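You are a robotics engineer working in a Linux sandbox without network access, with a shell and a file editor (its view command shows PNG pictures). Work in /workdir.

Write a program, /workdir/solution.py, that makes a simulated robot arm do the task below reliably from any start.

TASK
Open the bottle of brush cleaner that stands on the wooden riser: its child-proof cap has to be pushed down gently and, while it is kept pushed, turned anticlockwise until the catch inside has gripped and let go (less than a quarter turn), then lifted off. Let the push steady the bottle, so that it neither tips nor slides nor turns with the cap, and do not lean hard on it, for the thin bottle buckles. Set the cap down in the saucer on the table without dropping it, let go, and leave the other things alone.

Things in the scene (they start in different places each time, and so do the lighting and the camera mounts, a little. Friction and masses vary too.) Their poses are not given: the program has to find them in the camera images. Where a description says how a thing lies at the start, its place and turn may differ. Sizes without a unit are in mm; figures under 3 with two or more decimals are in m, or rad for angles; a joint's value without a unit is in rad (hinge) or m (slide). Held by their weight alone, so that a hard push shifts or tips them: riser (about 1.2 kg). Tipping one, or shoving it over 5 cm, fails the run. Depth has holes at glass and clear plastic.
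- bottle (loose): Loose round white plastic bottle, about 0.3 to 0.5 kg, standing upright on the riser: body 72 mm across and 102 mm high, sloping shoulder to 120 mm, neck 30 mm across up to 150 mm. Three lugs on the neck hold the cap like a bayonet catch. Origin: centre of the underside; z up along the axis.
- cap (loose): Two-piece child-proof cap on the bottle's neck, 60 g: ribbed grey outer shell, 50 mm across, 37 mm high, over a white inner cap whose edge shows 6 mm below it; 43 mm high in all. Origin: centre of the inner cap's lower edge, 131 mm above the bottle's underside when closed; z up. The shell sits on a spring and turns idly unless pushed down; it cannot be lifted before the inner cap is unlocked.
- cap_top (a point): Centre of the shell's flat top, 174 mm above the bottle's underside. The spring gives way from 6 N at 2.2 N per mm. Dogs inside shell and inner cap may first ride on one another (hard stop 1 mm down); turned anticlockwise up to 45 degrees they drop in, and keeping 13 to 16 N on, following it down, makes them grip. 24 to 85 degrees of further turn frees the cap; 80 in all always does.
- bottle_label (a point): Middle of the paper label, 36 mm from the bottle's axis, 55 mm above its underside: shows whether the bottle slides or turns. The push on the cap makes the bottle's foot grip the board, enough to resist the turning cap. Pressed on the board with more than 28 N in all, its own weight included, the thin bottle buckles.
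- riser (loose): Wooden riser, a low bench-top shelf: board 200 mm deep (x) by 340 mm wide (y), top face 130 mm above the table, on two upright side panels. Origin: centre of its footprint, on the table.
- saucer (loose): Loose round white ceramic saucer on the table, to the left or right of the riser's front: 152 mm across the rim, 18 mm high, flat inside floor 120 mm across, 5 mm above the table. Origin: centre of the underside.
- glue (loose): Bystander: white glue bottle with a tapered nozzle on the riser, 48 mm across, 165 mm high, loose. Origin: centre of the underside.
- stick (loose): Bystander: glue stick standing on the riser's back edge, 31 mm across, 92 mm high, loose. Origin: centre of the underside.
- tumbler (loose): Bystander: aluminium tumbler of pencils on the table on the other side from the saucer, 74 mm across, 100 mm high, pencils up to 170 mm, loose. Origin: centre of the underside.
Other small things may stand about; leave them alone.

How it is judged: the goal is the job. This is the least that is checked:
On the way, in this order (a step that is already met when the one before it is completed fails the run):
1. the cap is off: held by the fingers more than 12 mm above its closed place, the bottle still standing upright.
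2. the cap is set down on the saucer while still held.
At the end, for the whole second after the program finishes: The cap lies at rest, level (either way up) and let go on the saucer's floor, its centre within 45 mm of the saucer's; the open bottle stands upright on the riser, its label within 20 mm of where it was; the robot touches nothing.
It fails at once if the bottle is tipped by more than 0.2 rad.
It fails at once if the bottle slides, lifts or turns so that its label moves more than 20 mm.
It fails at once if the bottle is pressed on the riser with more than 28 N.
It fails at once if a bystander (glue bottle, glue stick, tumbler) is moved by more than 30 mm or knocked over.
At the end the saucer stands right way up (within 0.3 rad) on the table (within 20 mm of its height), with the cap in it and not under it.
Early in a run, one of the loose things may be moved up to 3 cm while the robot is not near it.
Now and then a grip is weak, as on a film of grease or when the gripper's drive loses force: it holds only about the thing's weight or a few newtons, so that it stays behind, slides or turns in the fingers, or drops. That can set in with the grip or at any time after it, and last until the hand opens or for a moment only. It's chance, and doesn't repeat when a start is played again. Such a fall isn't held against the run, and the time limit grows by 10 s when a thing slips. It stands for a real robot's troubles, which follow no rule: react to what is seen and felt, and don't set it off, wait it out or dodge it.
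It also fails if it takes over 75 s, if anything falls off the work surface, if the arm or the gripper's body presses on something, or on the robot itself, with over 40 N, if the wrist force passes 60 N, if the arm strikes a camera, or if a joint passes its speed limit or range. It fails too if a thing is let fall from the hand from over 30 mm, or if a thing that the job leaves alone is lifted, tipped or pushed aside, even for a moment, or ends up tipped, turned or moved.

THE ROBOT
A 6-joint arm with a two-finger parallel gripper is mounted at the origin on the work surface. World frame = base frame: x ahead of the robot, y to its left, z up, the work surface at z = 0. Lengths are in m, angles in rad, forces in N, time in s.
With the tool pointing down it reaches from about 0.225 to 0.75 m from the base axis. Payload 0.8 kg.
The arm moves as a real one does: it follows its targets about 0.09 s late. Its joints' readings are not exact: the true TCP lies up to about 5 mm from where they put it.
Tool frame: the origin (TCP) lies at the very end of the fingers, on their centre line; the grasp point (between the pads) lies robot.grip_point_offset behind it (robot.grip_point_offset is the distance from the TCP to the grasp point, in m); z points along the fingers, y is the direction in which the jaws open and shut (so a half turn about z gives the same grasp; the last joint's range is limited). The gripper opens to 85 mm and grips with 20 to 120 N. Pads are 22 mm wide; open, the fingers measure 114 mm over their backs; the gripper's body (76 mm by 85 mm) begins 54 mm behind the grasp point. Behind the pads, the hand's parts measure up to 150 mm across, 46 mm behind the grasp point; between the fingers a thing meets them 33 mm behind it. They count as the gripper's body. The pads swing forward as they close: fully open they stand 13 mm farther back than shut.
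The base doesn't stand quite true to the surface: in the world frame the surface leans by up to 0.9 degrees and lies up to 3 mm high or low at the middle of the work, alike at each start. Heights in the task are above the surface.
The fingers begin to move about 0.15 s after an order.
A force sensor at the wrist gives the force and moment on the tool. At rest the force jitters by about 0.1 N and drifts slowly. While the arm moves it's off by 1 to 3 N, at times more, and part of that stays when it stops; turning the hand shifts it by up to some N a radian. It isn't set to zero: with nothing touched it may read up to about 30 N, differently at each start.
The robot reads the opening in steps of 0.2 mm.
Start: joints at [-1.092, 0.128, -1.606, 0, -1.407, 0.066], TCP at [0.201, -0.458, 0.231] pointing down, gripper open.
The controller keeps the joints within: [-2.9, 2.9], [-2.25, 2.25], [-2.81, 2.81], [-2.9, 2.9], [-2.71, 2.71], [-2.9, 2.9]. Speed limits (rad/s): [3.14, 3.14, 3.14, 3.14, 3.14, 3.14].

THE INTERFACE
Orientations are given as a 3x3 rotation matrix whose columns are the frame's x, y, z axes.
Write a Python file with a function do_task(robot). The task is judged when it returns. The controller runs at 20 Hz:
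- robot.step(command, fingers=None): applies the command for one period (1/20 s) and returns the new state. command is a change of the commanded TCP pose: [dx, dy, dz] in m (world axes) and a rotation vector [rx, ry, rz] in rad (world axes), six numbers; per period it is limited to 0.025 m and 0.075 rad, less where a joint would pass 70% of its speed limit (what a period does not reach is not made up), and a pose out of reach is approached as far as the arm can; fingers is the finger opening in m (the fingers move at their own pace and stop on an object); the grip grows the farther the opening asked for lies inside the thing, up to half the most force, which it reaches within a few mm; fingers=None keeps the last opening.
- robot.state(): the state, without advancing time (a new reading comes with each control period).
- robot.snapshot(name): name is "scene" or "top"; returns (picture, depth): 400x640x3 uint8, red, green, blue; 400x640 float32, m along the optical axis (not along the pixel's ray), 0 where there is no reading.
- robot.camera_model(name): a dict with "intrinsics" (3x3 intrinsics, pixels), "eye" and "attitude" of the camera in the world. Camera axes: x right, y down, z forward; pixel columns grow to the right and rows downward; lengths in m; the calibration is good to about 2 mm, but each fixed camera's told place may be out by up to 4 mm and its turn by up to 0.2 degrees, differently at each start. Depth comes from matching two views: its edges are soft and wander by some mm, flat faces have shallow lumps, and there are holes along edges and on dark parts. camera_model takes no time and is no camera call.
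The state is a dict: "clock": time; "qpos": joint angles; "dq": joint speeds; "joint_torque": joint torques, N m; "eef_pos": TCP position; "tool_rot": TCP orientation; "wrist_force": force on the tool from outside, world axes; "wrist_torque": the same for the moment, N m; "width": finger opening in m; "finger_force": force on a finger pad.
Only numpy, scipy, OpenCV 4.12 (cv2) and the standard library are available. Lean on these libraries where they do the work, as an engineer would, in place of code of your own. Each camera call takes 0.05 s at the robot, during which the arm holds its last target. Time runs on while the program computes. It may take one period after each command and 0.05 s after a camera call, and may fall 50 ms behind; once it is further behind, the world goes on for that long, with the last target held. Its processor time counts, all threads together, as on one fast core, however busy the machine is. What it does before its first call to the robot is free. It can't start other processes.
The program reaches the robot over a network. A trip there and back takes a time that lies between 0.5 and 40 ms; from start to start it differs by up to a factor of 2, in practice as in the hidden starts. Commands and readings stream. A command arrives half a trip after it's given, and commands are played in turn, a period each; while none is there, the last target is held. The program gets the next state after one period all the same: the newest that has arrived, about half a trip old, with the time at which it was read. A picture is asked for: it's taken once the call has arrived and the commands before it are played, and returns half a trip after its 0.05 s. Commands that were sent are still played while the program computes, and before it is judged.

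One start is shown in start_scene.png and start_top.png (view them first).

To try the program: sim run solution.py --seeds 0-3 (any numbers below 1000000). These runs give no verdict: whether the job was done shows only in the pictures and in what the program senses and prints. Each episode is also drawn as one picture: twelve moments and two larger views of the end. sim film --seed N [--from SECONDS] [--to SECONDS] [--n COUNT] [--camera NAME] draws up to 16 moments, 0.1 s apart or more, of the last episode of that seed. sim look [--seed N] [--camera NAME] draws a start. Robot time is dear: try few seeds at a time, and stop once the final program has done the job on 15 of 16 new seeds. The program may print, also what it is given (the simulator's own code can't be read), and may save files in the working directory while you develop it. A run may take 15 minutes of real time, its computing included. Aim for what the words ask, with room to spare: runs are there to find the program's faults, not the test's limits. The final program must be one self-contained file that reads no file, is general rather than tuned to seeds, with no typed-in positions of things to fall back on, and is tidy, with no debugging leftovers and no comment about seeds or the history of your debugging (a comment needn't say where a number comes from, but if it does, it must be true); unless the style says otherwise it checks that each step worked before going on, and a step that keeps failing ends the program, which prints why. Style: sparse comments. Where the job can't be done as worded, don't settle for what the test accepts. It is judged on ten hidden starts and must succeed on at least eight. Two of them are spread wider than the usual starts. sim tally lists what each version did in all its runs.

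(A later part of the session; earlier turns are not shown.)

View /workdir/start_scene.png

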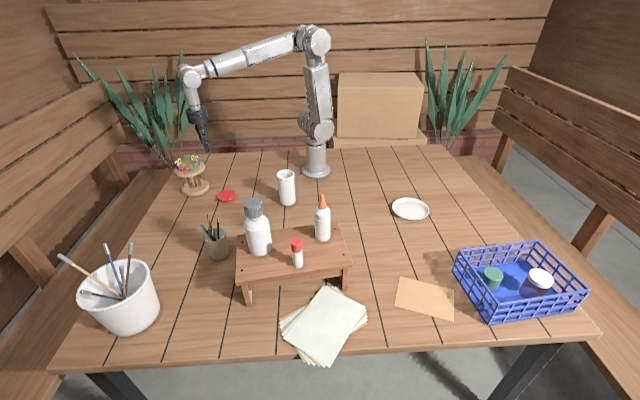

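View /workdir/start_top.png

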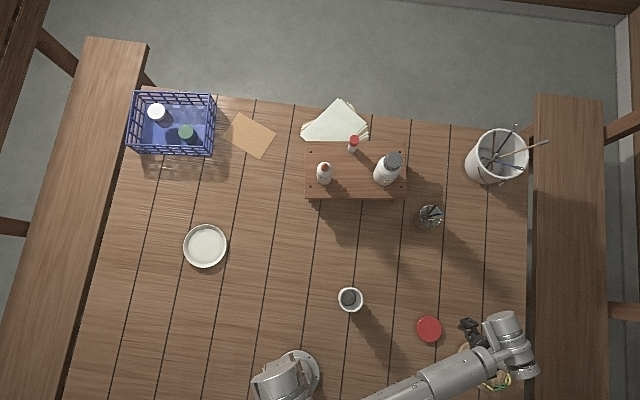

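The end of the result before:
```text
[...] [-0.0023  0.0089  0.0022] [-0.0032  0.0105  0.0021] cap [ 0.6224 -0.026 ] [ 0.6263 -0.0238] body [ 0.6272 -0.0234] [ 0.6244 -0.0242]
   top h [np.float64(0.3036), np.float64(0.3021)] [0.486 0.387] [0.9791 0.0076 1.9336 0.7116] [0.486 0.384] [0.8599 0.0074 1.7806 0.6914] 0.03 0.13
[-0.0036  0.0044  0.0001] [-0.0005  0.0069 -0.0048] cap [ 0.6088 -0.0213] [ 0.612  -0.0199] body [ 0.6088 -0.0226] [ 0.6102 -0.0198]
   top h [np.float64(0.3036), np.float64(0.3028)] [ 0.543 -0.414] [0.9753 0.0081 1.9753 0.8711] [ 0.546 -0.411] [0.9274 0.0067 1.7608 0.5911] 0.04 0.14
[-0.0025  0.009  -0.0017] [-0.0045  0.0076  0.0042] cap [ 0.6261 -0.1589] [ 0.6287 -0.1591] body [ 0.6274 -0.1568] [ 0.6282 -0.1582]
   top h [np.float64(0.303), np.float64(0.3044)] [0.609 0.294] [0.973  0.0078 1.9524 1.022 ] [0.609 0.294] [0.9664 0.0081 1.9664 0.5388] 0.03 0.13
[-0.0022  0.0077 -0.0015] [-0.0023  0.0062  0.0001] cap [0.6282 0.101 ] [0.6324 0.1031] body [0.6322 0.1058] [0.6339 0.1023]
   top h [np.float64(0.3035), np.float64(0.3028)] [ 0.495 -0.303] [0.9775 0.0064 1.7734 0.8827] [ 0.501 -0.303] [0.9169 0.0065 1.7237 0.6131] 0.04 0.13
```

```bash
cd /workdir; cat > log.py <<'E'

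import pickle as _p
class _Log:
    def __init__(s,r): s.r=r;s.L=[];s.S=[];s.grip_point_offset=r.grip_point_offset;s.c=np.r_[r.state()['eef_pos'],0,0,0];s.f=.085
    def step(s,c,fingers=None):
        st=s.r.step(c,fingers);s.c=s.c+np.array(c)
        if fingers is not None:s.f=fingers
        s.L.append(dict(st,cmd=s.c,fc=s.f));return st
    def state(s):return s.r.state()
    def snapshot(s,n):
        x=s.r.snapshot(n);s.S.append((n,s.r.state()['clock'],x));return x
    def camera_model(s,n):return s.r.camera_model(n)
_do=do_task
def do_task(robot):
    l=_Log(robot)
    try:_do(l)
    finally:
        f='/workdir/data/l%d.pkl'%int(robot.camera_model('top')['eye'][0]*1e6);print(f)
        _p.dump((l.L,l.S,{n:robot.camera_model(n) for n in('top','scene')}),open(f,'wb'))
E
cat > arm.py <<'E'

DT=.05
class Arm:
    def __init__(self, robot, normal):
        self.robot, self.up = robot, normal
        self.state = robot.state()
        self.pos = np.array(self.state["eef_pos"])
        self.rot = Rotation.from_matrix(self.state["tool_rot"])
        self.level = Rotation.align_vectors([normal], [[0, 0, 1]])[0]
    def down(self, yaw):
        return self.level * Rotation.from_euler("xz", [np.pi, yaw])
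    def step(self, pos=None, rot=None, fingers=None):
        pos = self.pos if pos is None else pos
        rot = self.rot if rot is None else rot
        self.state = self.robot.step(np.r_[pos - self.pos, (rot * self.rot.inv()).as_rotvec()], fingers)
        self.pos, self.rot = pos, rot
        return np.r_[self.state["wrist_force"], self.state["wrist_torque"]]
    def wait(self, n, fingers=None):
        return np.mean([self.step(fingers=fingers) for _ in range(n)], 0)
    def move(self, pos=None, rot=None, speed=0.25, spin=1.1):
        p0, r0 = self.pos, self.rot
        shift = np.zeros(3) if pos is None else pos - p0
        turn = np.zeros(3) if rot is None else (rot * r0.inv()).as_rotvec()
        n = int(max(np.linalg.norm(shift) / speed, np.linalg.norm(turn) / spin) * np.pi / 2 / DT) + 3
        for s in (1 - np.cos(np.pi * np.arange(1, n + 1) / n)) / 2:
            self.step(p0 + s * shift, Rotation.from_rotvec(s * turn) * r0)
E
cat > e1.py <<'E'

def do_task(robot):
    a=View(robot,'top');b=View(robot,'scene')
    c=find_closed_cap(a,find_riser(a));c=(fit_bottle(a,c)+fit_bottle(b,c))/2; off=c-fit_bottle(b,c)
    pl=(a.plane+b.plane)/2;n=np.r_[-pl[:2],1];n/=np.linalg.norm(n)
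    arm=Arm(robot,n)
    at=lambda h:np.r_[c,c@pl[:2]+pl[2]+.19]+n*(h-.19)
    arm.move(arm.pos+[0,0,.11]);arm.move(at(CAP_TOP+.035),arm.down(0));arm.wait(5)
    c=fit_bottle(View(robot,'scene',b.plane),c)+off
    print(at(CAP_TOP))
    arm.move(at(CAP_TOP+.02));arm.move(at(CAP_TOP-.028),speed=.08);arm.wait(10)
    for yaw in (0,-np.pi/2):
        arm.move(rot=arm.down(yaw));arm.wait(8);f0=arm.wait(6);y=arm.rot.as_matrix()[:,1]
        w=.085
        while w>.048:
            w-=.0006;f=(arm.step(fingers=w)-f0)[:3]@y
            if abs(f)>.5:break
        e=np.sign(f)*(arm.state['width']-.05)/2
        print(arm.state['clock'],f,e)
        arm.wait(8,.085);arm.move(arm.pos+e*y)
    arm.wait(6);f0=arm.wait(6)
    for w in np.arange(.07,.043,-.001):arm.step(fingers=w)
    arm.wait(10)
    print('push',arm.state['clock'])
    for i in range(80):
        f=(arm.step(arm.pos-n*.00012)-f0)[2]
        if f>10:break
    arm.wait(10)
    print('turn',arm.state['clock'])
    for yaw in np.linspace(-90,-8,110):
        f=(arm.step(arm.pos-n*np.clip((13.5-f)*.00002,-.0003,.0003),arm.down(np.radians(yaw)))-f0)[2]
    arm.wait(10)
    print('lift',arm.state['clock'])
    arm.move(arm.pos+n*.016,speed=.012);arm.wait(10);View(robot,'scene',b.plane)
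    arm.move(arm.pos+n*.04,speed=.05);arm.wait(10);View(robot,'scene',b.plane);View(robot,'top',b.plane)
E
cat > show.py <<'E'
import sys,pickle,numpy as np
L=pickle.load(open('data/l%s.pkl'%sys.argv[1],'rb'))[0];t0,t1,k=map(float,sys.argv[2:5])
f0=np.r_[L[0]['wrist_force'],L[0]['wrist_torque']]
F=lambda a,f:' '.join(f%x for x in a)
for s in [s for s in L if t0<=s['clock']<=t1][::int(k)]:
    f=np.r_[s['wrist_force'],s['wrist_torque']]-f0;R=s['tool_rot']
    print('%.2f'%s['clock'],F(s['eef_pos']*1e3,'%.2f'),'|',F((s['cmd'][:3]-s['eef_pos'])*1e3,'%.2f'),'| %.1f'%np.degrees(np.arctan2(R[1,0],R[0,0])),'F',F(f[:3],'%.2f'),'M',F(f[3:],'%.3f'),'w %.1f %.1f ff %.1f'%(s['fc']*1e3,s['width']*1e3,s['finger_force']),'T',F(s['joint_torque'][[1,2,5]],'%.2f'))
E
cat vision.py arm.py e1.py log.py > t.py; sim run t.py --seeds 0; python3 show.py 316512 0 40 3
```

```text
seed 0: ran (34.32 s, 0.07 s of it while the program computed)
  peaks (forces smoothed over 0.04 s; joint_speed as a share of its limit): {'wrist_N': 12.96, 'joint_speed': 0.33}
  printed:
    [ 0.63711009 -0.09017071  0.30227782]
    10.5333 -0.807599121813952 -0.0025519999999999987
    16.8333 -1.0776765538901665 -0.002305999999999999
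    push 19.8833
    turn 21.9333
    lift 27.9333
    /workdir/data/l316512.pkl
seed 0 drawn, picture: /workdir/pics/film_7_0.png
1 run
0.42 200.45 -457.71 230.86 | 0.01 0.00 1.06 | -66.4 F 0.00 0.00 0.00 M 0.000 0.000 0.000 w 85.0 85.4 ff 0.0 T -17.73 12.78 0.01
0.57 200.22 -457.24 234.31 | 0.24 -0.46 12.67 | -66.4 F -0.87 0.89 -1.85 M 0.006 0.000 -0.000 w 85.0 85.4 ff 0.0 T -20.43 17.39 -0.00
0.72 200.40 -457.57 254.86 | 0.06 -0.13 20.28 | -66.3 F -1.26 -1.49 -0.68 M 0.001 -0.001 0.002 w 85.0 85.4 ff 0.0 T -18.16 16.11 -0.00
0.88 200.56 -457.88 285.73 | -0.10 0.18 21.18 | -66.3 F -0.14 -0.33 -1.07 M 0.004 0.007 0.002 w 85.0 85.4 ff 0.0 T -16.48 15.05 -0.00
1.02 200.67 -458.09 316.83 | -0.21 0.39 14.77 | -66.3 F 2.09 0.99 0.07 M 0.007 0.002 -0.001 w 85.0 85.4 ff 0.0 T -14.42 13.08 0.02
1.18 200.70 -458.19 338.45 | -0.24 0.48 2.42 | -66.3 F 0.15 -0.69 0.70 M 0.015 0.004 0.001 w 85.0 85.4 ff 0.0 T -11.26 10.65 -0.01
1.32 200.77 -458.10 342.24 | 1.46 1.88 -1.39 | -66.3 F -0.33 -0.10 -0.20 M -0.000 0.015 -0.002 w 85.0 85.4 ff 0.0 T -14.11 11.32 0.00
1.48 203.44 -455.81 340.84 | 4.07 4.04 -0.03 | -65.9 F -0.08 -0.03 -0.06 M -0.011 0.010 -0.004 w 85.0 85.4 ff 0.0 T -19.36 11.46 -0.07
1.62 209.88 -450.12 340.67 | 6.32 5.67 0.07 | -64.9 F -0.06 0.56 0.92 M -0.010 0.008 -0.002 w 85.0 85.4 ff 0.0 T -18.06 11.36 -0.06
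1.77 219.68 -441.56 340.98 | 8.50 7.20 -0.34 | -63.4 F -0.72 1.17 -0.48 M -0.012 0.013 -0.006 w 85.0 85.4 ff 0.0 T -17.48 11.35 -0.05
1.93 232.80 -430.69 341.01 | 10.45 9.02 -0.49 | -61.4 F 0.99 0.42 -0.06 M -0.024 0.013 -0.008 w 85.0 85.4 ff 0.0 T -17.12 11.47 -0.06
2.08 248.83 -417.26 340.93 | 12.33 10.67 -0.56 | -59.0 F -0.42 -0.14 -0.47 M -0.027 0.018 -0.011 w 85.0 85.4 ff 0.0 T -16.62 11.55 -0.03
2.23 267.62 -401.44 340.80 | 14.01 12.08 -0.60 | -56.1 F -1.60 -0.37 0.57 M -0.044 0.017 -0.012 w 85.0 85.4 ff 0.0 T -16.09 11.67 0.07
2.38 288.76 -383.58 340.65 | 15.54 13.32 -0.64 | -52.9 F -2.03 -0.60 -0.01 M -0.055 0.027 -0.016 w 85.0 85.4 ff 0.0 T -15.57 11.79 0.06
2.52 312.04 -363.93 340.48 | 16.80 14.34 -0.67 | -49.3 F -2.79 -0.64 -0.34 M -0.075 0.013 -0.028 w 85.0 85.4 ff 0.0 T -14.17 12.14 0.05
2.67 336.54 -342.38 340.17 | 18.31 14.68 -0.57 | -45.5 F -0.84 0.37 -0.77 M -0.074 0.023 -0.029 w 85.0 85.4 ff 0.0 T -10.16 14.75 0.07
2.83 362.90 -320.24 340.01 | 18.97 15.30 -0.63 | -41.5 F -1.94 0.98 0.09 M -0.098 0.017 -0.039 w 85.0 85.4 ff 0.0 T -10.53 14.60 0.01
2.98 390.36 -297.44 339.81 | 19.14 15.77 -0.66 | -37.4 F -1.26 -0.73 0.30 M -0.104 0.017 -0.048 w 85.0 85.4 ff 0.0 T -10.82 14.70 -0.07
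3.12 418.08 -274.10 339.58 | 19.20 15.81 -0.66 | -33.2 F -1.90 0.37 -0.38 M -0.132 0.013 -0.062 w 85.0 85.4 ff 0.0 T -11.38 14.73 -0.07
3.27 445.79 -250.72 339.37 | 18.97 15.58 -0.68 | -29.0 F -1.57 -0.64 0.78 M -0.141 0.010 -0.065 w 85.0 85.4 ff 0.0 T -12.16 14.76 -0.06
3.42 473.06 -227.70 339.16 | 18.43 15.07 -0.69 | -24.8 F -3.47 -0.50 1.10 M -0.166 0.003 -0.071 w 85.0 85.4 ff 0.0 T -13.17 14.76 -0.07
3.58 499.47 -205.42 338.95 | 17.58 14.31 -0.68 | -20.8 F -2.09 -1.53 -0.26 M -0.176 -0.001 -0.086 w 85.0 85.4 ff 0.0 T -14.33 14.70 -0.06
3.73 524.55 -184.25 338.72 | 16.47 13.32 -0.65 | -17.0 F -4.48 -0.95 0.28 M -0.183 -0.010 -0.093 w 85.0 85.4 ff 0.0 T -15.62 14.65 -0.06
3.88 547.95 -164.53 338.52 | 15.05 12.11 -0.63 | -13.4 F -1.77 -0.12 0.64 M -0.197 -0.016 -0.097 w 85.0 85.4 ff 0.0 T -16.94 14.55 -0.06
4.03 569.26 -146.54 338.33 | 13.39 10.67 -0.61 | -10.2 F -3.97 0.13 0.24 M -0.200 -0.035 -0.107 w 85.0 85.4 ff 0.0 T -18.32 14.38 -0.07
4.17 588.11 -130.64 338.16 | 11.53 9.08 -0.58 | -7.3 F -3.28 -2.57 0.28 M -0.220 -0.033 -0.118 w 85.0 85.4 ff 0.0 T -19.65 14.19 -0.07
4.33 604.24 -117.04 338.01 | 9.46 7.31 -0.54 | -4.9 F -4.06 -1.16 0.08 M -0.227 -0.039 -0.117 w 85.0 85.4 ff 0.0 T -20.93 13.98 -0.05
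4.47 617.37 -105.97 337.87 | 7.24 5.43 -0.49 | -2.9 F -2.93 -0.20 -1.02 M -0.231 -0.051 -0.125 w 85.0 85.4 ff 0.0 T -22.13 13.69 -0.08
4.62 627.29 -97.82 337.84 | 4.88 3.66 -0.52 | -1.4 F -2.86 -1.96 -0.11 M -0.228 -0.057 -0.128 w 85.0 85.4 ff 0.0 T -23.12 13.38 -0.08
4.78 633.90 -92.77 337.69 | 2.39 2.06 -0.41 | -0.5 F -4.04 -2.08 0.10 M -0.241 -0.064 -0.124 w 85.0 85.4 ff 0.0 T -24.11 13.12 -0.06
4.92 636.91 -90.52 337.62 | 0.17 0.48 -0.34 | -0.0 F -3.50 -1.47 0.05 M -0.234 -0.064 -0.122 w 85.0 85.4 ff 0.0 T -24.50 12.98 -0.06
5.08 637.12 -90.38 337.67 | -0.05 0.34 -0.39 | -0.0 F -3.64 -1.68 -0.25 M -0.248 -0.045 -0.125 w 85.0 85.4 ff 0.0 T -23.50 13.67 -0.05
5.38 637.09 -90.39 337.59 | 0.03 0.19 -7.81 | -0.0 F -3.75 -1.37 0.68 M -0.239 -0.040 -0.132 w 85.0 85.4 ff 0.0 T -26.75 8.17 -0.08
5.53 637.84 -90.44 325.85 | -0.66 0.07 -3.84 | 0.0 F -3.18 -1.83 0.07 M -0.242 -0.066 -0.133 w 85.0 85.4 ff 0.0 T -26.20 14.96 -0.06
5.68 636.93 -90.30 320.60 | 0.23 -0.03 -2.50 | 0.0 F -3.33 -1.23 0.65 M -0.244 -0.047 -0.130 w 85.0 85.4 ff 0.0 T -27.41 10.63 -0.07
5.83 637.56 -90.36 316.74 | -0.42 0.11 -6.47 | 0.0 F -3.35 -2.05 -0.01 M -0.241 -0.050 -0.126 w 85.0 85.4 ff 0.0 T -26.55 10.30 -0.06
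5.98 637.32 -90.32 307.53 | -0.21 0.16 -7.46 | 0.0 F -3.10 -1.29 0.71 M -0.244 -0.053 -0.128 w 85.0 85.4 ff 0.0 T -26.82 11.07 -0.08
6.13 637.18 -90.31 296.89 | -0.11 0.25 -7.38 | 0.0 F -4.29 -1.67 0.10 M -0.244 -0.053 -0.127 w 85.0 85.4 ff 0.0 T -26.70 11.47 -0.05
6.28 637.10 -90.30 286.64 | -0.06 0.32 -5.96 | -0.0 F -4.87 -1.66 0.05 M -0.244 -0.060 -0.125 w 85.0 85.4 ff 0.0 T -26.77 11.92 -0.06
6.43 637.05 -90.28 278.82 | -0.03 0.35 -3.48 | -0.0 F -4.25 -1.63 -0.38 M -0.246 -0.055 -0.124 w 85.0 85.4 ff 0.0 T -26.94 12.27 -0.05
6.58 637.05 -90.30 274.91 | -0.03 0.38 -0.64 | -0.0 F -3.82 -1.70 -0.12 M -0.245 -0.050 -0.130 w 85.0 85.4 ff 0.0 T -27.03 12.42 -0.06
6.73 637.10 -90.30 274.70 | -0.07 0.38 -0.43 | -0.0 F -3.55 -1.55 0.26 M -0.238 -0.052 -0.127 w 85.0 85.4 ff 0.0 T -26.69 12.11 -0.05
6.88 637.12 -90.30 274.72 | -0.10 0.38 -0.44 | -0.0 F -3.83 -1.42 -0.06 M -0.239 -0.051 -0.128 w 85.0 85.4 ff 0.0 T -26.68 12.15 -0.06
7.03 637.13 -90.28 274.73 | -0.11 0.36 -0.45 | -0.0 F -3.57 -1.72 0.00 M -0.240 -0.048 -0.124 w 85.0 85.4 ff 0.0 T -26.58 12.16 -0.07
7.18 637.13 -90.29 274.73 | -0.11 0.37 -0.45 | -0.0 F -3.93 -1.31 0.03 M -0.239 -0.049 -0.129 w 85.0 85.4 ff 0.0 T -26.49 12.16 -0.06
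7.33 637.12 -90.36 274.73 | -0.10 0.44 -0.46 | -0.0 F -3.78 -1.34 -0.15 M -0.241 -0.051 -0.130 w 85.0 85.4 ff 0.0 T -26.40 12.17 -0.07
7.48 637.11 -90.35 274.73 | -0.09 0.43 -0.45 | -0.0 F -3.56 -1.31 -0.05 M -0.242 -0.052 -0.131 w 85.0 85.4 ff 0.0 T -26.30 12.17 -0.06
7.63 637.12 -90.35 274.75 | -0.10 0.43 -0.47 | -0.0 F -3.65 -1.56 0.17 M -0.241 -0.049 -0.126 w 85.0 85.4 ff 0.0 T -26.21 12.19 -0.07
7.78 637.12 -90.36 274.72 | -0.10 0.44 -0.45 | -0.0 F -3.61 -1.43 -0.35 M -0.241 -0.052 -0.126 w 85.0 85.4 ff 0.0 T -26.13 12.20 -0.08
7.93 637.12 -90.35 274.73 | -0.10 0.43 -0.46 | -0.0 F -3.49 -1.40 -0.10 M -0.244 -0.053 -0.132 w 84.4 85.4 ff 0.0 T -26.04 12.21 -0.04
8.08 637.13 -90.32 274.74 | -0.11 0.40 -0.47 | -0.0 F -3.48 -1.40 -0.10 M -0.240 -0.054 -0.130 w 82.6 84.6 ff 0.0 T -25.94 12.21 -0.07
8.23 637.14 -90.24 274.72 | -0.12 0.32 -0.45 | 0.0 F -3.50 -1.39 0.18 M -0.245 -0.049 -0.131 w 80.8 82.7 ff 0.0 T -25.87 12.23 -0.05
8.38 637.15 -90.20 274.74 | -0.12 0.28 -0.46 | 0.0 F -3.78 -1.28 0.01 M -0.243 -0.051 -0.127 w 79.0 80.9 ff 0.0 T -25.86 12.23 -0.06
8.53 637.14 -90.22 274.75 | -0.12 0.30 -0.47 | 0.0 F -3.73 -1.33 0.09 M -0.239 -0.057 -0.127 w 77.2 79.2 ff 0.0 T -25.87 12.24 -0.06
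8.68 637.14 -90.22 274.73 | -0.12 0.30 -0.46 | 0.0 F -3.77 -1.47 -0.10 M -0.245 -0.051 -0.128 w 75.4 77.2 ff 0.0 T -25.88 12.23 -0.06
8.83 637.13 -90.21 274.72 | -0.11 0.29 -0.45 | 0.0 F -3.75 -1.56 0.04 M -0.246 -0.050 -0.129 w 73.6 75.5 ff 0.0 T -25.88 12.22 -0.07
8.98 637.15 -90.22 274.73 | -0.13 0.30 -0.46 | 0.0 F -3.84 -1.60 0.20 M -0.243 -0.055 -0.126 w 71.8 73.8 ff 0.0 T -25.87 12.22 -0.07
9.13 637.14 -90.22 274.73 | -0.12 0.30 -0.45 | 0.0 F -3.72 -1.43 0.07 M -0.251 -0.050 -0.126 w 70.0 71.8 ff 0.0 T -25.88 12.23 -0.06
9.28 637.15 -90.21 274.74 | -0.13 0.29 -0.47 | 0.0 F -3.64 -1.48 0.06 M -0.243 -0.047 -0.126 w 68.2 70.1 ff 0.0 T -25.88 12.23 -0.07
9.43 637.14 -90.21 274.72 | -0.11 0.30 -0.45 | 0.0 F -3.52 -1.67 0.06 M -0.246 -0.053 -0.128 w 66.4 68.4 ff 0.0 T -25.87 12.23 -0.06
9.58 637.14 -90.22 274.71 | -0.11 0.30 -0.43 | 0.0 F -3.68 -1.57 0.00 M -0.248 -0.053 -0.123 w 64.6 66.4 ff 0.0 T -25.88 12.24 -0.06
9.73 637.14 -90.19 274.75 | -0.12 0.27 -0.48 | 0.0 F -3.76 -1.40 -0.07 M -0.244 -0.054 -0.132 w 62.8 64.7 ff 0.0 T -25.87 12.23 -0.07
9.88 637.14 -90.20 274.75 | -0.12 0.28 -0.47 | 0.0 F -3.63 -1.68 -0.17 M -0.246 -0.048 -0.125 w 61.0 63.0 ff 0.0 T -25.87 12.23 -0.07
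10.03 637.15 -90.20 274.74 | -0.13 0.28 -0.46 | 0.0 F -3.56 -1.47 -0.11 M -0.247 -0.053 -0.127 w 59.2 61.0 ff 0.0 T -25.86 12.21 -0.08
10.18 637.14 -90.22 274.74 | -0.12 0.30 -0.46 | 0.0 F -3.61 -1.56 -0.15 M -0.243 -0.046 -0.131 w 57.4 59.3 ff 0.0 T -25.87 12.23 -0.06
10.33 637.13 -90.21 274.74 | -0.11 0.29 -0.46 | 0.0 F -3.60 -1.47 -0.11 M -0.250 -0.051 -0.131 w 55.6 57.6 ff 0.0 T -25.85 12.23 -0.06
10.48 637.14 -90.22 274.73 | -0.12 0.30 -0.45 | 0.0 F -3.50 -1.54 0.08 M -0.247 -0.053 -0.134 w 53.8 55.6 ff 0.0 T -25.87 12.23 -0.05
10.63 637.18 -89.90 274.76 | -0.16 -0.02 -0.48 | 0.0 F -3.46 -0.58 1.50 M -0.005 -0.051 -0.126 w 85.0 53.9 ff 0.6 T -25.86 12.22 -0.07
10.78 637.19 -89.82 274.72 | -0.17 -0.10 -0.45 | 0.0 F -3.91 -1.77 0.11 M -0.234 -0.063 -0.132 w 85.0 62.7 ff 0.0 T -25.88 12.21 -0.07
10.93 637.20 -89.84 274.73 | -0.18 -0.08 -0.45 | 0.0 F -3.53 -1.79 -0.01 M -0.252 -0.055 -0.128 w 85.0 82.9 ff 0.0 T -25.87 12.23 -0.06
11.08 637.25 -89.47 274.74 | -0.22 2.10 -0.44 | 0.0 F -3.61 -2.15 -0.40 M -0.262 -0.043 -0.124 w 85.0 85.1 ff 0.0 T -27.42 11.26 0.05
11.23 637.23 -87.60 274.74 | -0.21 0.23 -0.45 | -0.1 F -3.72 -0.95 -0.04 M -0.241 -0.049 -0.131 w 85.0 85.1 ff 0.0 T -26.46 11.68 0.07
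11.38 637.21 -87.55 274.75 | -0.19 0.19 -0.45 | -1.6 F -3.89 -1.83 -0.15 M -0.234 -0.049 -0.120 w 85.0 85.1 ff 0.0 T -26.73 11.56 0.08
11.53 637.19 -87.54 274.73 | -0.17 0.17 -0.44 | -4.8 F -3.72 -1.78 -0.18 M -0.230 -0.048 -0.117 w 85.0 85.1 ff 0.0 T -26.75 11.57 0.09
11.68 637.19 -87.54 274.72 | -0.16 0.18 -0.43 | -9.6 F -3.23 -1.96 1.00 M -0.215 -0.028 -0.110 w 85.0 85.1 ff 0.0 T -26.71 11.57 0.10
11.83 637.20 -87.57 274.72 | -0.18 0.20 -0.42 | -15.9 F -3.62 -1.36 -0.16 M -0.194 -0.021 -0.099 w 85.0 85.1 ff 0.0 T -26.67 11.61 0.10
11.98 637.19 -87.58 274.70 | -0.17 0.21 -0.40 | -23.3 F -1.99 -0.74 0.24 M -0.175 -0.002 -0.078 w 85.0 85.1 ff 0.0 T -26.58 11.67 0.10
12.13 637.18 -87.64 274.72 | -0.16 0.27 -0.42 | -31.5 F -1.84 -0.50 -0.71 M -0.138 0.002 -0.067 w 85.0 85.1 ff 0.0 T -26.42 11.75 0.10
12.28 637.19 -87.68 274.73 | -0.17 0.31 -0.44 | -40.3 F -1.55 0.44 -0.52 M -0.096 0.006 -0.040 w 85.0 85.1 ff 0.0 T -26.23 11.88 0.10
12.43 637.18 -87.69 274.75 | -0.15 0.33 -0.45 | -49.3 F -1.74 0.54 0.54 M -0.059 0.002 -0.032 w 85.0 85.1 ff 0.0 T -25.98 12.01 0.10
12.58 637.17 -87.73 274.74 | -0.15 0.36 -0.44 | -58.1 F -0.53 0.64 -0.27 M -0.031 -0.010 -0.017 w 85.0 85.1 ff 0.0 T -25.71 12.20 0.08
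12.73 637.16 -87.74 274.73 | -0.14 0.37 -0.43 | -66.4 F -0.35 -0.59 0.34 M 0.010 -0.008 -0.005 w 85.0 85.1 ff 0.0 T -25.45 12.39 0.09
12.88 637.18 -87.76 274.75 | -0.15 0.39 -0.45 | -73.9 F -0.16 0.19 0.20 M 0.030 -0.029 0.003 w 85.0 85.1 ff 0.0 T -25.21 12.53 0.06
13.03 637.17 -87.77 274.75 | -0.15 0.41 -0.45 | -80.1 F 1.08 -0.63 0.41 M 0.048 -0.045 0.010 w 85.0 85.1 ff 0.0 T -25.01 12.66 0.07
13.18 637.17 -87.76 274.75 | -0.15 0.40 -0.45 | -85.0 F 1.10 -0.00 0.18 M 0.062 -0.054 0.015 w 85.0 85.1 ff 0.0 T -24.87 12.81 0.06
13.33 637.18 -87.78 274.75 | -0.16 0.42 -0.45 | -88.3 F 1.43 -0.53 -0.14 M 0.070 -0.057 0.014 w 85.0 85.1 ff 0.0 T -24.69 12.92 0.06
13.48 637.14 -87.76 274.74 | -0.12 0.40 -0.44 | -89.8 F 0.97 -0.14 -0.09 M 0.079 -0.066 0.020 w 85.0 85.1 ff 0.0 T -23.59 13.64 0.06
13.63 636.97 -87.76 274.75 | 0.05 0.39 -0.45 | -90.0 F 1.33 -0.39 -0.06 M 0.080 -0.075 0.023 w 85.0 85.1 ff 0.0 T -22.48 14.22 0.07
13.78 637.07 -87.67 274.98 | -0.05 0.30 -0.68 | -90.0 F 1.41 -0.30 0.08 M 0.079 -0.070 0.019 w 85.0 85.1 ff 0.0 T -21.95 13.95 0.07
13.93 637.12 -87.64 274.79 | -0.09 0.28 -0.49 | -90.0 F 1.41 -0.27 0.20 M 0.081 -0.074 0.024 w 85.0 85.1 ff 0.0 T -22.22 14.07 0.05
14.08 637.13 -87.66 274.72 | -0.11 0.29 -0.42 | -90.0 F 1.35 -0.48 0.07 M 0.088 -0.063 0.022 w 85.0 85.1 ff 0.0 T -22.17 14.04 0.05
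14.23 637.14 -87.66 274.73 | -0.11 0.30 -0.43 | -90.0 F 1.41 -0.59 0.13 M 0.082 -0.076 0.017 w 83.8 85.1 ff 0.0 T -22.14 14.05 0.04
14.38 637.15 -87.65 274.73 | -0.13 0.28 -0.43 | -90.0 F 1.32 -0.58 -0.30 M 0.081 -0.072 0.018 w 82.0 83.9 ff 0.0 T -22.12 14.04 0.03
14.53 637.14 -87.65 274.72 | -0.12 0.28 -0.42 | -90.0 F 1.69 -0.45 0.19 M 0.074 -0.077 0.016 w 80.2 82.2 ff 0.0 T -22.10 14.06 0.01
14.68 637.15 -87.64 274.73 | -0.12 0.27 -0.43 | -90.0 F 1.27 -0.37 -0.11 M 0.081 -0.071 0.018 w 78.4 80.2 ff 0.0 T -22.07 14.06 -0.00
14.83 637.15 -87.63 274.74 | -0.13 0.26 -0.44 | -90.0 F 1.11 -0.54 -0.13 M 0.082 -0.066 0.024 w 76.6 78.5 ff 0.0 T -22.08 14.09 0.01
14.98 637.15 -87.64 274.71 | -0.13 0.28 -0.41 | -90.0 F 1.28 -0.43 -0.08 M 0.085 -0.067 0.021 w 74.8 76.8 ff 0.0 T -22.04 14.08 0.01
15.13 637.15 -87.65 274.72 | -0.13 0.28 -0.42 | -90.0 F 1.44 -0.39 0.04 M 0.082 -0.067 0.019 w 73.0 75.0 ff 0.0 T -22.02 14.10 -0.02
15.28 637.15 -87.65 274.73 | -0.13 0.28 -0.43 | -90.0 F 1.52 -0.40 -0.06 M 0.081 -0.066 0.020 w 71.2 73.1 ff 0.0 T -22.04 14.09 -0.01
15.43 637.14 -87.67 274.71 | -0.12 0.30 -0.41 | -90.0 F 1.31 -0.40 -0.03 M 0.072 -0.067 0.017 w 69.4 71.3 ff 0.0 T -22.01 14.10 -0.02
15.58 637.15 -87.67 274.71 | -0.13 0.30 -0.41 | -90.0 F 1.42 -0.51 -0.07 M 0.072 -0.066 0.019 w 67.6 69.6 ff 0.0 T -22.03 14.11 -0.01
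15.73 637.14 -87.66 274.71 | -0.12 0.29 -0.41 | -90.0 F 1.38 -0.43 -0.01 M 0.078 -0.063 0.020 w 65.8 67.7 ff 0.0 T -22.02 14.11 -0.02
15.88 637.14 -87.65 274.71 | -0.12 0.29 -0.41 | -90.0 F 1.57 -0.62 -0.18 M 0.080 -0.066 0.020 w 64.0 65.9 ff 0.0 T -22.02 14.10 -0.01
16.03 637.14 -87.67 274.73 | -0.12 0.30 -0.43 | -90.0 F 1.46 -0.62 0.03 M 0.081 -0.074 0.016 w 62.2 64.2 ff 0.0 T -22.03 14.09 -0.02
16.18 637.15 -87.65 274.72 | -0.13 0.29 -0.42 | -90.0 F 1.23 -0.60 -0.05 M 0.081 -0.065 0.017 w 60.4 62.2 ff 0.0 T -22.02 14.09 -0.01
16.33 637.15 -87.66 274.73 | -0.13 0.29 -0.43 | -90.0 F 1.31 -0.57 0.02 M 0.076 -0.072 0.015 w 58.6 60.5 ff 0.0 T -22.02 14.09 -0.01
16.48 637.16 -87.65 274.72 | -0.13 0.28 -0.42 | -90.0 F 1.49 -0.71 -0.11 M 0.083 -0.064 0.016 w 56.8 58.8 ff 0.0 T -22.03 14.11 -0.02
16.63 637.15 -87.64 274.71 | -0.12 0.27 -0.41 | -90.0 F 1.35 -0.70 0.00 M 0.080 -0.065 0.020 w 55.0 56.8 ff 0.0 T -22.02 14.11 -0.03
16.78 637.15 -87.65 274.73 | -0.13 0.28 -0.43 | -90.0 F 1.30 -0.60 -0.01 M 0.083 -0.064 0.022 w 53.2 55.1 ff 0.0 T -22.01 14.12 -0.02
16.93 637.38 -87.68 275.08 | -0.36 0.31 -0.78 | -90.0 F 2.53 -0.67 1.27 M 0.084 -0.298 0.016 w 85.0 53.4 ff 0.6 T -22.01 13.05 -0.02
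17.08 637.40 -87.69 275.12 | -0.38 0.33 -0.82 | -90.0 F 1.64 -0.54 0.14 M 0.081 -0.069 0.014 w 85.0 62.0 ff 0.0 T -22.17 12.95 -0.01
17.23 637.41 -87.67 275.13 | -0.39 0.30 -0.84 | -90.0 F 1.36 -0.79 0.31 M 0.077 -0.071 0.019 w 85.0 82.4 ff 0.0 T -22.19 12.93 -0.01
17.38 637.72 -87.69 274.88 | 1.60 0.32 -0.59 | -90.0 F 1.36 -0.80 -0.30 M 0.073 -0.054 0.016 w 85.0 85.1 ff 0.0 T -19.22 15.56 0.01
17.53 639.60 -87.68 274.51 | -0.27 0.31 -0.22 | -90.0 F 1.63 -0.50 -0.76 M 0.069 -0.075 0.018 w 85.0 85.1 ff 0.0 T -24.05 13.46 0.07
17.68 639.57 -87.67 274.47 | -0.25 0.30 -0.17 | -90.0 F 1.08 -0.53 -0.24 M 0.076 -0.063 0.015 w 85.0 85.1 ff 0.0 T -24.40 13.31 0.06
17.83 639.56 -87.67 274.47 | -0.23 0.30 -0.18 | -90.0 F 1.17 -0.53 -0.33 M 0.076 -0.066 0.024 w 85.0 85.1 ff 0.0 T -25.34 13.01 0.06
17.98 639.56 -87.66 274.45 | -0.24 0.29 -0.16 | -90.0 F 1.25 -0.58 -0.33 M 0.072 -0.064 0.017 w 85.0 85.1 ff 0.0 T -26.33 12.72 0.06
18.13 639.57 -87.69 274.48 | -0.24 0.32 -0.19 | -90.0 F 1.29 -0.59 0.04 M 0.079 -0.068 0.018 w 68.0 85.1 ff 0.0 T -27.26 12.44 0.07
18.28 639.56 -87.67 274.68 | -0.24 0.31 -0.39 | -90.0 F 1.60 -0.64 -0.53 M 0.073 -0.070 0.014 w 65.0 69.4 ff 0.0 T -26.84 12.17 0.07
18.43 639.55 -87.68 274.80 | -0.22 0.31 -0.51 | -90.0 F 1.19 -0.70 -0.17 M 0.071 -0.067 0.018 w 62.0 65.2 ff 0.0 T -26.83 11.88 0.06
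18.58 639.55 -87.69 274.86 | -0.22 0.32 -0.57 | -90.0 F 1.35 -0.81 -0.12 M 0.071 -0.067 0.014 w 59.0 62.2 ff 0.0 T -26.86 11.61 0.07
18.73 639.53 -87.67 274.83 | -0.21 0.30 -0.54 | -90.0 F 1.49 -0.42 0.07 M 0.077 -0.062 0.018 w 56.0 59.3 ff 0.0 T -26.96 11.51 0.08
18.88 639.47 -87.66 274.73 | -0.14 0.29 -0.44 | -90.0 F 1.57 -0.61 -0.03 M 0.074 -0.072 0.012 w 53.0 56.1 ff 0.0 T -27.02 11.58 0.06
19.03 639.46 -87.68 274.72 | -0.13 0.31 -0.43 | -90.0 F 1.30 -0.76 -0.32 M 0.075 -0.069 0.023 w 50.0 53.1 ff 0.0 T -27.05 11.54 0.06
19.18 639.49 -87.66 274.72 | -0.16 0.29 -0.43 | -90.0 F 2.04 -0.93 0.66 M 0.074 -0.238 0.017 w 47.0 50.2 ff 0.4 T -27.11 11.52 0.05
19.33 639.49 -87.68 275.15 | -0.16 0.31 -0.86 | -90.0 F 2.16 -0.71 2.03 M 0.072 -0.312 0.016 w 44.0 48.2 ff 61.3 T -25.07 11.52 0.05
19.48 639.48 -87.68 275.17 | -0.15 0.31 -0.88 | -90.0 F 2.54 -0.55 1.01 M 0.067 -0.332 0.015 w 43.0 48.2 ff 61.4 T -25.52 11.54 0.07
19.63 639.49 -87.67 275.19 | -0.16 0.30 -0.90 | -90.0 F 2.82 -0.53 1.43 M 0.067 -0.335 0.013 w 43.0 48.2 ff 61.4 T -25.53 11.52 0.05
19.78 639.49 -87.67 275.19 | -0.16 0.30 -0.90 | -90.0 F 2.98 -0.51 1.56 M 0.067 -0.332 0.018 w 43.0 48.2 ff 61.4 T -25.53 11.54 0.07
19.93 639.49 -87.66 275.18 | -0.16 0.29 -1.01 | -90.0 F 2.59 -0.42 1.12 M 0.071 -0.329 0.018 w 43.0 48.2 ff 61.4 T -25.55 11.51 0.05
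20.08 639.51 -87.67 275.17 | -0.18 0.31 -1.36 | -90.0 F 2.24 -0.67 1.33 M 0.072 -0.286 0.016 w 43.0 48.2 ff 61.4 T -25.27 10.35 0.07
20.23 639.54 -87.68 275.02 | -0.22 0.32 -1.57 | -90.0 F 1.81 -0.64 3.59 M 0.107 -0.152 0.021 w 43.0 48.2 ff 61.5 T -24.51 9.60 0.08
20.38 639.57 -87.69 274.67 | -0.24 0.33 -1.58 | -90.0 F 1.59 -0.37 5.65 M 0.126 -0.085 0.020 w 43.0 48.2 ff 61.7 T -23.24 8.98 0.07
20.53 639.56 -87.70 274.53 | -0.24 0.35 -1.80 | -90.0 F 1.68 -0.32 5.90 M 0.132 -0.070 0.012 w 43.0 48.2 ff 61.7 T -22.94 8.85 0.06
20.68 639.57 -87.69 274.31 | -0.25 0.34 -1.94 | -90.0 F 1.57 -0.55 6.47 M 0.139 -0.040 0.017 w 43.0 48.2 ff 61.7 T -22.66 8.66 0.06
20.83 639.56 -87.70 274.10 | -0.24 0.36 -2.09 | -90.0 F 1.15 -0.40 7.28 M 0.150 -0.016 0.021 w 43.0 48.2 ff 61.8 T -22.38 8.51 0.05
20.98 639.58 -87.67 273.89 | -0.26 0.32 -2.23 | -90.0 F 1.08 -0.52 7.47 M 0.148 0.013 0.023 w 43.0 48.2 ff 61.8 T -22.06 8.35 0.06
21.13 639.58 -87.70 273.69 | -0.26 0.36 -2.40 | -90.0 F 1.04 -0.04 7.81 M 0.169 0.041 0.026 w 43.0 48.2 ff 61.9 T -21.78 8.18 0.06
21.28 639.60 -87.68 273.67 | -0.29 0.35 -2.74 | -90.0 F 0.66 0.38 9.06 M 0.225 0.103 0.019 w 43.0 48.2 ff 62.0 T -20.97 7.75 0.07
21.43 639.62 -87.71 273.65 | -0.30 0.38 -3.08 | -90.0 F 0.34 0.05 9.85 M 0.232 0.162 0.025 w 43.0 48.2 ff 62.1 T -20.32 7.38 0.07
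21.58 639.61 -87.71 273.65 | -0.30 0.37 -3.08 | -90.0 F 0.20 0.23 10.15 M 0.237 0.193 0.017 w 43.0 48.2 ff 62.1 T -20.01 7.28 0.08
21.73 639.62 -87.67 273.65 | -0.30 0.34 -3.07 | -90.0 F 0.32 0.28 10.15 M 0.240 0.189 0.025 w 43.0 48.2 ff 62.1 T -20.07 7.28 0.07
21.88 639.60 -87.69 273.64 | -0.29 0.36 -3.07 | -90.0 F 0.22 0.22 10.66 M 0.236 0.183 0.023 w 43.0 48.2 ff 62.1 T -20.08 7.27 0.08
22.03 639.61 -87.69 273.64 | -0.30 0.36 -3.19 | -90.0 F 0.46 0.27 10.51 M 0.242 0.186 0.017 w 43.0 48.2 ff 62.1 T -20.08 7.10 0.04
22.18 639.62 -87.72 273.63 | -0.31 0.38 -3.32 | -88.6 F 0.09 0.65 10.48 M 0.271 0.225 0.007 w 43.0 48.2 ff 62.2 T -19.66 7.04 -0.10
22.33 639.62 -87.72 273.63 | -0.30 0.39 -3.46 | -86.3 F 0.42 1.01 11.56 M 0.261 0.256 0.004 w 43.0 48.2 ff 62.2 T -19.44 6.92 -0.08
22.48 639.63 -87.72 273.61 | -0.32 0.39 -3.54 | -84.1 F -0.72 0.21 11.87 M 0.246 0.275 0.000 w 43.0 48.2 ff 62.3 T -19.30 6.81 -0.10
22.63 639.63 -87.74 273.56 | -0.31 0.41 -3.58 | -81.8 F -1.10 0.24 11.67 M 0.254 0.284 -0.007 w 43.0 48.2 ff 62.3 T -19.23 6.78 -0.08
22.78 639.63 -87.75 273.41 | -0.31 0.42 -3.52 | -79.6 F -0.63 0.45 10.44 M 0.226 0.261 -0.000 w 43.0 48.2 ff 62.2 T -19.36 7.00 -0.10
22.93 639.61 -87.75 272.93 | -0.29 0.42 -3.25 | -77.3 F -0.57 1.60 9.71 M 0.204 0.149 0.012 w 43.0 48.2 ff 62.0 T -19.48 7.67 -0.07
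23.08 639.61 -87.74 272.73 | -0.30 0.42 -3.26 | -75.0 F -0.95 0.79 10.07 M 0.182 0.181 0.006 w 43.0 48.2 ff 62.0 T -19.60 7.41 -0.07
23.23 639.62 -87.73 272.59 | -0.31 0.41 -3.32 | -72.8 F -0.84 0.96 10.46 M 0.181 0.214 0.011 w 43.0 48.2 ff 62.1 T -19.74 7.30 -0.06
23.38 639.65 -87.73 272.41 | -0.33 0.41 -3.31 | -70.5 F -0.76 0.65 10.64 M 0.163 0.236 0.006 w 43.0 48.2 ff 62.1 T -19.87 7.18 -0.06
23.53 639.65 -87.75 272.26 | -0.33 0.43 -3.30 | -68.3 F -0.93 1.46 10.32 M 0.151 0.259 0.002 w 43.0 48.2 ff 62.1 T -19.97 7.07 -0.09
23.68 639.65 -87.77 272.16 | -0.34 0.45 -3.36 | -66.0 F -2.48 0.77 11.33 M 0.135 0.278 -0.004 w 43.0 48.2 ff 62.2 T -19.68 6.99 -0.09
23.83 639.65 -87.75 272.12 | -0.34 0.43 -3.42 | -63.8 F -0.73 0.72 11.30 M 0.112 0.285 -0.008 w 43.0 48.2 ff 62.2 T -19.57 6.95 -0.07
23.98 639.66 -87.76 272.05 | -0.35 0.45 -3.48 | -61.5 F -1.46 0.47 11.60 M 0.096 0.300 -0.012 w 43.0 48.2 ff 62.2 T -19.49 6.90 -0.05
24.13 639.66 -87.77 272.00 | -0.35 0.46 -3.56 | -59.2 F -1.66 1.23 11.63 M 0.139 0.304 -0.033 w 43.0 48.2 ff 62.3 T -19.34 6.80 -0.09
24.28 639.77 -87.83 271.99 | -0.46 0.51 -3.64 | -57.0 F -0.99 1.07 11.98 M 0.065 0.249 -0.042 w 43.0 48.2 ff 62.3 T -19.23 6.65 -0.12
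24.43 639.87 -87.88 271.98 | -0.56 0.56 -3.71 | -54.7 F -1.54 0.14 12.10 M 0.013 0.208 -0.059 w 43.0 48.2 ff 62.3 T -19.19 6.54 -0.09
24.58 639.94 -87.91 271.97 | -0.63 0.60 -3.77 | -52.5 F -1.28 0.47 12.46 M -0.014 0.180 -0.047 w 43.0 48.2 ff 62.3 T -19.12 6.40 -0.11
24.73 640.00 -87.96 271.96 | -0.69 0.65 -3.83 | -50.2 F -2.24 0.04 12.04 M -0.046 0.156 -0.053 w 43.0 48.2 ff 62.3 T -19.05 6.33 -0.10
24.88 640.04 -87.97 271.95 | -0.73 0.66 -3.90 | -48.0 F -1.27 0.57 12.33 M -0.070 0.137 -0.056 w 43.0 48.2 ff 62.3 T -18.99 6.26 -0.10
25.03 640.08 -87.97 271.92 | -0.77 0.66 -3.93 | -45.7 F -1.22 0.20 11.52 M -0.100 0.122 -0.059 w 43.0 48.2 ff 62.3 T -18.94 6.20 -0.12
25.18 640.12 -87.97 271.87 | -0.81 0.66 -3.97 | -43.4 F -1.81 -0.44 12.21 M -0.106 0.118 -0.063 w 43.0 48.2 ff 62.3 T -18.89 6.14 -0.10
25.33 640.14 -88.00 271.84 | -0.83 0.69 -3.99 | -41.2 F -2.28 -0.17 12.26 M -0.127 0.105 -0.065 w 43.0 48.2 ff 62.4 T -18.82 6.09 -0.10
25.48 640.15 -87.98 271.83 | -0.85 0.67 -4.04 | -38.9 F -1.74 0.22 12.36 M -0.134 0.095 -0.070 w 43.0 48.2 ff 62.4 T -18.80 6.04 -0.09
25.63 640.17 -87.98 271.79 | -0.86 0.67 -4.07 | -36.7 F -2.08 -0.42 12.49 M -0.154 0.091 -0.080 w 43.0 48.2 ff 62.4 T -18.76 6.00 -0.09
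25.78 640.19 -87.99 271.76 | -0.88 0.68 -4.07 | -34.4 F -2.02 0.39 12.54 M -0.167 0.089 -0.079 w 43.0 48.2 ff 62.4 T -18.71 5.99 -0.10
25.93 640.21 -87.98 271.76 | -0.90 0.67 -4.10 | -32.2 F -2.04 -0.52 12.70 M -0.177 0.086 -0.093 w 43.0 48.2 ff 62.4 T -18.69 5.97 -0.10
26.08 640.21 -87.99 271.74 | -0.90 0.69 -4.11 | -29.9 F -2.73 -0.52 13.29 M -0.183 0.077 -0.091 w 43.0 48.2 ff 62.4 T -18.68 5.96 -0.11
26.23 640.22 -87.99 271.72 | -0.91 0.69 -4.12 | -27.6 F -2.58 -0.61 12.56 M -0.196 0.074 -0.094 w 43.0 48.2 ff 62.4 T -18.64 5.92 -0.09
26.38 640.23 -88.00 271.69 | -0.92 0.70 -4.14 | -25.4 F -2.71 -1.42 12.52 M -0.210 0.073 -0.094 w 43.0 48.2 ff 62.4 T -18.61 5.92 -0.10
26.53 640.23 -87.99 271.68 | -0.92 0.68 -4.16 | -23.1 F -2.40 -0.27 12.33 M -0.215 0.066 -0.103 w 43.0 48.2 ff 62.4 T -18.58 5.88 -0.11
26.68 640.24 -88.00 271.65 | -0.93 0.70 -4.16 | -20.9 F -3.16 -0.08 12.80 M -0.233 0.062 -0.111 w 43.0 48.2 ff 62.4 T -18.56 5.88 -0.10
26.83 640.25 -88.01 271.65 | -0.95 0.70 -4.19 | -18.6 F -3.92 -0.60 12.66 M -0.240 0.049 -0.117 w 43.0 48.2 ff 62.4 T -18.54 5.85 -0.10
26.98 640.26 -88.00 271.63 | -0.95 0.70 -4.21 | -16.4 F -3.77 -1.35 12.72 M -0.243 0.047 -0.113 w 43.0 48.2 ff 62.4 T -18.50 5.87 -0.10
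27.13 640.25 -88.00 271.62 | -0.95 0.69 -4.22 | -14.1 F -2.90 -0.86 12.92 M -0.261 0.045 -0.127 w 43.0 48.2 ff 62.4 T -18.47 5.83 -0.10
27.28 640.28 -88.00 271.62 | -0.97 0.70 -4.24 | -11.8 F -2.96 -1.00 12.37 M -0.262 0.034 -0.129 w 43.0 48.2 ff 62.4 T -18.46 5.83 -0.09
27.43 640.27 -88.00 271.59 | -0.97 0.70 -4.26 | -9.6 F -3.29 -1.26 13.12 M -0.280 0.034 -0.137 w 43.0 48.2 ff 62.4 T -18.50 5.79 -0.09
27.58 640.27 -88.02 271.55 | -0.96 0.72 -4.22 | -8.1 F -3.37 -0.98 13.15 M -0.279 0.029 -0.139 w 43.0 48.2 ff 62.4 T -18.50 5.77 -0.08
27.73 640.27 -88.00 271.55 | -0.96 0.70 -4.22 | -8.0 F -3.53 -0.94 12.90 M -0.284 0.030 -0.140 w 43.0 48.2 ff 62.4 T -18.50 5.77 -0.08
27.88 640.26 -88.01 271.55 | -0.96 0.71 -4.22 | -8.0 F -3.55 -1.03 12.68 M -0.282 0.019 -0.142 w 43.0 48.2 ff 62.4 T -18.52 5.77 -0.09
28.03 640.27 -88.01 271.57 | -0.97 0.71 -4.15 | -8.0 F -3.49 -0.94 13.25 M -0.285 0.027 -0.139 w 43.0 48.2 ff 62.4 T -18.48 5.83 -0.09
28.18 640.27 -88.02 271.56 | -0.96 0.71 -3.73 | -8.0 F -3.46 -1.10 12.92 M -0.283 0.028 -0.138 w 43.0 48.2 ff 62.4 T -18.44 6.66 -0.08
28.33 640.28 -88.00 271.57 | -0.97 0.68 -2.97 | -8.0 F -3.32 -0.95 12.75 M -0.286 0.018 -0.141 w 43.0 48.2 ff 62.4 T -18.26 8.39 -0.10
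28.48 640.21 -88.00 272.03 | -0.90 0.68 -2.36 | -8.0 F -2.86 -1.40 10.96 M -0.319 -0.135 -0.130 w 43.0 48.2 ff 62.3 T -18.02 8.90 -0.08
28.63 640.18 -88.00 273.01 | -0.87 0.66 -2.01 | -8.0 F -2.04 -1.55 9.02 M -0.358 -0.236 -0.120 w 43.0 48.2 ff 62.1 T -17.70 9.55 -0.08
28.78 640.07 -87.96 274.12 | -0.75 0.61 -1.58 | -8.0 F -2.23 -1.69 7.12 M -0.364 -0.285 -0.109 w 43.0 48.2 ff 61.9 T -17.51 10.46 -0.06
28.93 639.64 -87.93 274.92 | -0.31 0.56 -0.73 | -8.0 F -2.32 -1.00 4.37 M -0.281 -0.188 -0.113 w 43.0 48.2 ff 61.6 T -19.34 11.80 -0.07
29.08 639.24 -87.78 275.44 | 0.09 0.40 0.46 | -8.0 F -2.83 -1.62 2.70 M -0.364 -0.140 -0.113 w 43.0 48.2 ff 61.4 T -20.65 12.75 -0.05
29.23 639.07 -87.45 276.13 | 0.27 0.05 1.45 | -8.0 F -3.21 -1.63 -0.14 M -0.267 -0.059 -0.107 w 43.0 48.2 ff 61.6 T -22.32 13.96 -0.05
29.38 639.11 -87.29 277.48 | 0.23 -0.13 1.69 | -8.0 F -3.33 -1.39 -0.61 M -0.221 -0.038 -0.113 w 43.0 48.2 ff 61.7 T -22.96 14.43 -0.07
29.53 639.36 -87.32 279.58 | -0.01 -0.11 0.99 | -8.0 F -3.55 -0.35 -1.24 M -0.218 -0.031 -0.112 w 43.0 48.2 ff 61.7 T -22.82 14.22 -0.07
29.68 639.45 -87.34 281.22 | -0.10 -0.10 0.51 | -8.0 F -3.52 -0.94 -1.07 M -0.221 -0.038 -0.114 w 43.0 48.2 ff 61.7 T -22.54 14.26 -0.05
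29.83 639.47 -87.51 282.45 | -0.12 0.06 0.16 | -8.0 F -3.38 -0.83 -0.80 M -0.218 -0.036 -0.111 w 43.0 48.2 ff 61.7 T -22.57 14.24 -0.08
29.98 639.47 -87.64 283.16 | -0.11 0.19 -0.01 | -8.0 F -2.89 -0.70 -0.61 M -0.220 -0.031 -0.111 w 43.0 48.2 ff 61.7 T -22.69 14.26 -0.08
30.13 639.49 -87.68 283.63 | -0.14 0.23 -0.30 | -8.0 F -3.57 -1.10 -0.67 M -0.220 -0.035 -0.112 w 43.0 48.2 ff 61.7 T -22.66 14.23 -0.07
30.28 639.47 -87.69 283.71 | -0.12 0.23 -0.38 | -8.0 F -3.35 -0.85 -0.51 M -0.219 -0.038 -0.114 w 43.0 48.2 ff 61.7 T -22.67 14.27 -0.06
30.43 639.48 -87.68 283.71 | -0.12 0.23 -0.38 | -8.0 F -3.38 -1.27 -0.47 M -0.216 -0.034 -0.109 w 43.0 48.2 ff 61.7 T -22.67 14.26 -0.06
30.58 639.48 -87.68 283.72 | -0.12 0.23 -0.39 | -8.0 F -3.48 -1.05 -0.83 M -0.220 -0.035 -0.114 w 43.0 48.2 ff 61.7 T -22.67 14.25 -0.07
30.89 639.48 -87.75 283.74 | -0.12 0.30 0.09 | -8.0 F -3.43 -0.96 -0.54 M -0.212 -0.037 -0.114 w 43.0 48.2 ff 61.7 T -22.64 14.51 -0.05
31.04 639.41 -87.74 284.78 | -0.05 0.26 1.62 | -8.0 F -3.32 -1.02 -0.99 M -0.221 -0.038 -0.112 w 43.0 48.2 ff 61.7 T -22.80 14.82 -0.07
31.19 639.46 -87.75 288.07 | -0.08 0.23 2.79 | -8.0 F -3.34 -0.96 -0.60 M -0.221 -0.036 -0.111 w 43.0 48.2 ff 61.7 T -22.70 14.73 -0.05
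31.34 639.51 -87.78 293.13 | -0.11 0.21 3.60 | -8.0 F -3.66 -1.14 -0.32 M -0.212 -0.033 -0.116 w 43.0 48.2 ff 61.7 T -22.64 14.67 -0.04
31.49 639.54 -87.96 299.31 | -0.12 0.32 4.02 | -8.0 F -4.04 -1.14 -0.03 M -0.222 -0.034 -0.113 w 43.0 48.2 ff 61.7 T -22.62 14.53 -0.03
31.64 639.56 -88.05 306.00 | -0.12 0.35 3.94 | -8.0 F -3.63 -0.51 -0.36 M -0.220 -0.030 -0.112 w 43.0 48.2 ff 61.7 T -22.60 14.36 -0.00
31.79 639.59 -88.09 312.44 | -0.13 0.33 3.36 | -8.0 F -3.00 -0.48 -0.95 M -0.219 -0.035 -0.113 w 43.0 48.2 ff 61.7 T -22.66 14.16 0.04
31.94 639.62 -88.14 317.88 | -0.14 0.35 2.38 | -8.0 F -3.49 -1.20 -0.91 M -0.214 -0.035 -0.111 w 43.0 48.2 ff 61.7 T -22.74 13.98 0.05
32.09 639.63 -88.17 321.73 | -0.15 0.35 1.09 | -8.0 F -3.30 -0.85 -0.86 M -0.218 -0.038 -0.112 w 43.0 48.2 ff 61.7 T -22.83 13.77 0.07
32.24 639.62 -88.19 323.60 | -0.14 0.37 -0.27 | -8.0 F -3.32 -0.90 -0.80 M -0.218 -0.027 -0.112 w 43.0 48.2 ff 61.7 T -22.87 13.69 0.05
32.39 639.61 -88.19 323.73 | -0.12 0.36 -0.40 | -8.0 F -3.30 -0.88 -0.46 M -0.212 -0.034 -0.114 w 43.0 48.2 ff 61.7 T -22.86 13.90 0.06
32.54 639.60 -88.18 323.72 | -0.11 0.35 -0.39 | -8.0 F -3.44 -0.85 -0.47 M -0.221 -0.033 -0.106 w 43.0 48.2 ff 61.7 T -22.92 13.89 0.07
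32.69 639.61 -88.18 323.74 | -0.12 0.36 -0.41 | -8.0 F -3.77 -1.18 -0.53 M -0.213 -0.036 -0.112 w 43.0 48.2 ff 61.7 T -22.95 13.90 0.07
```

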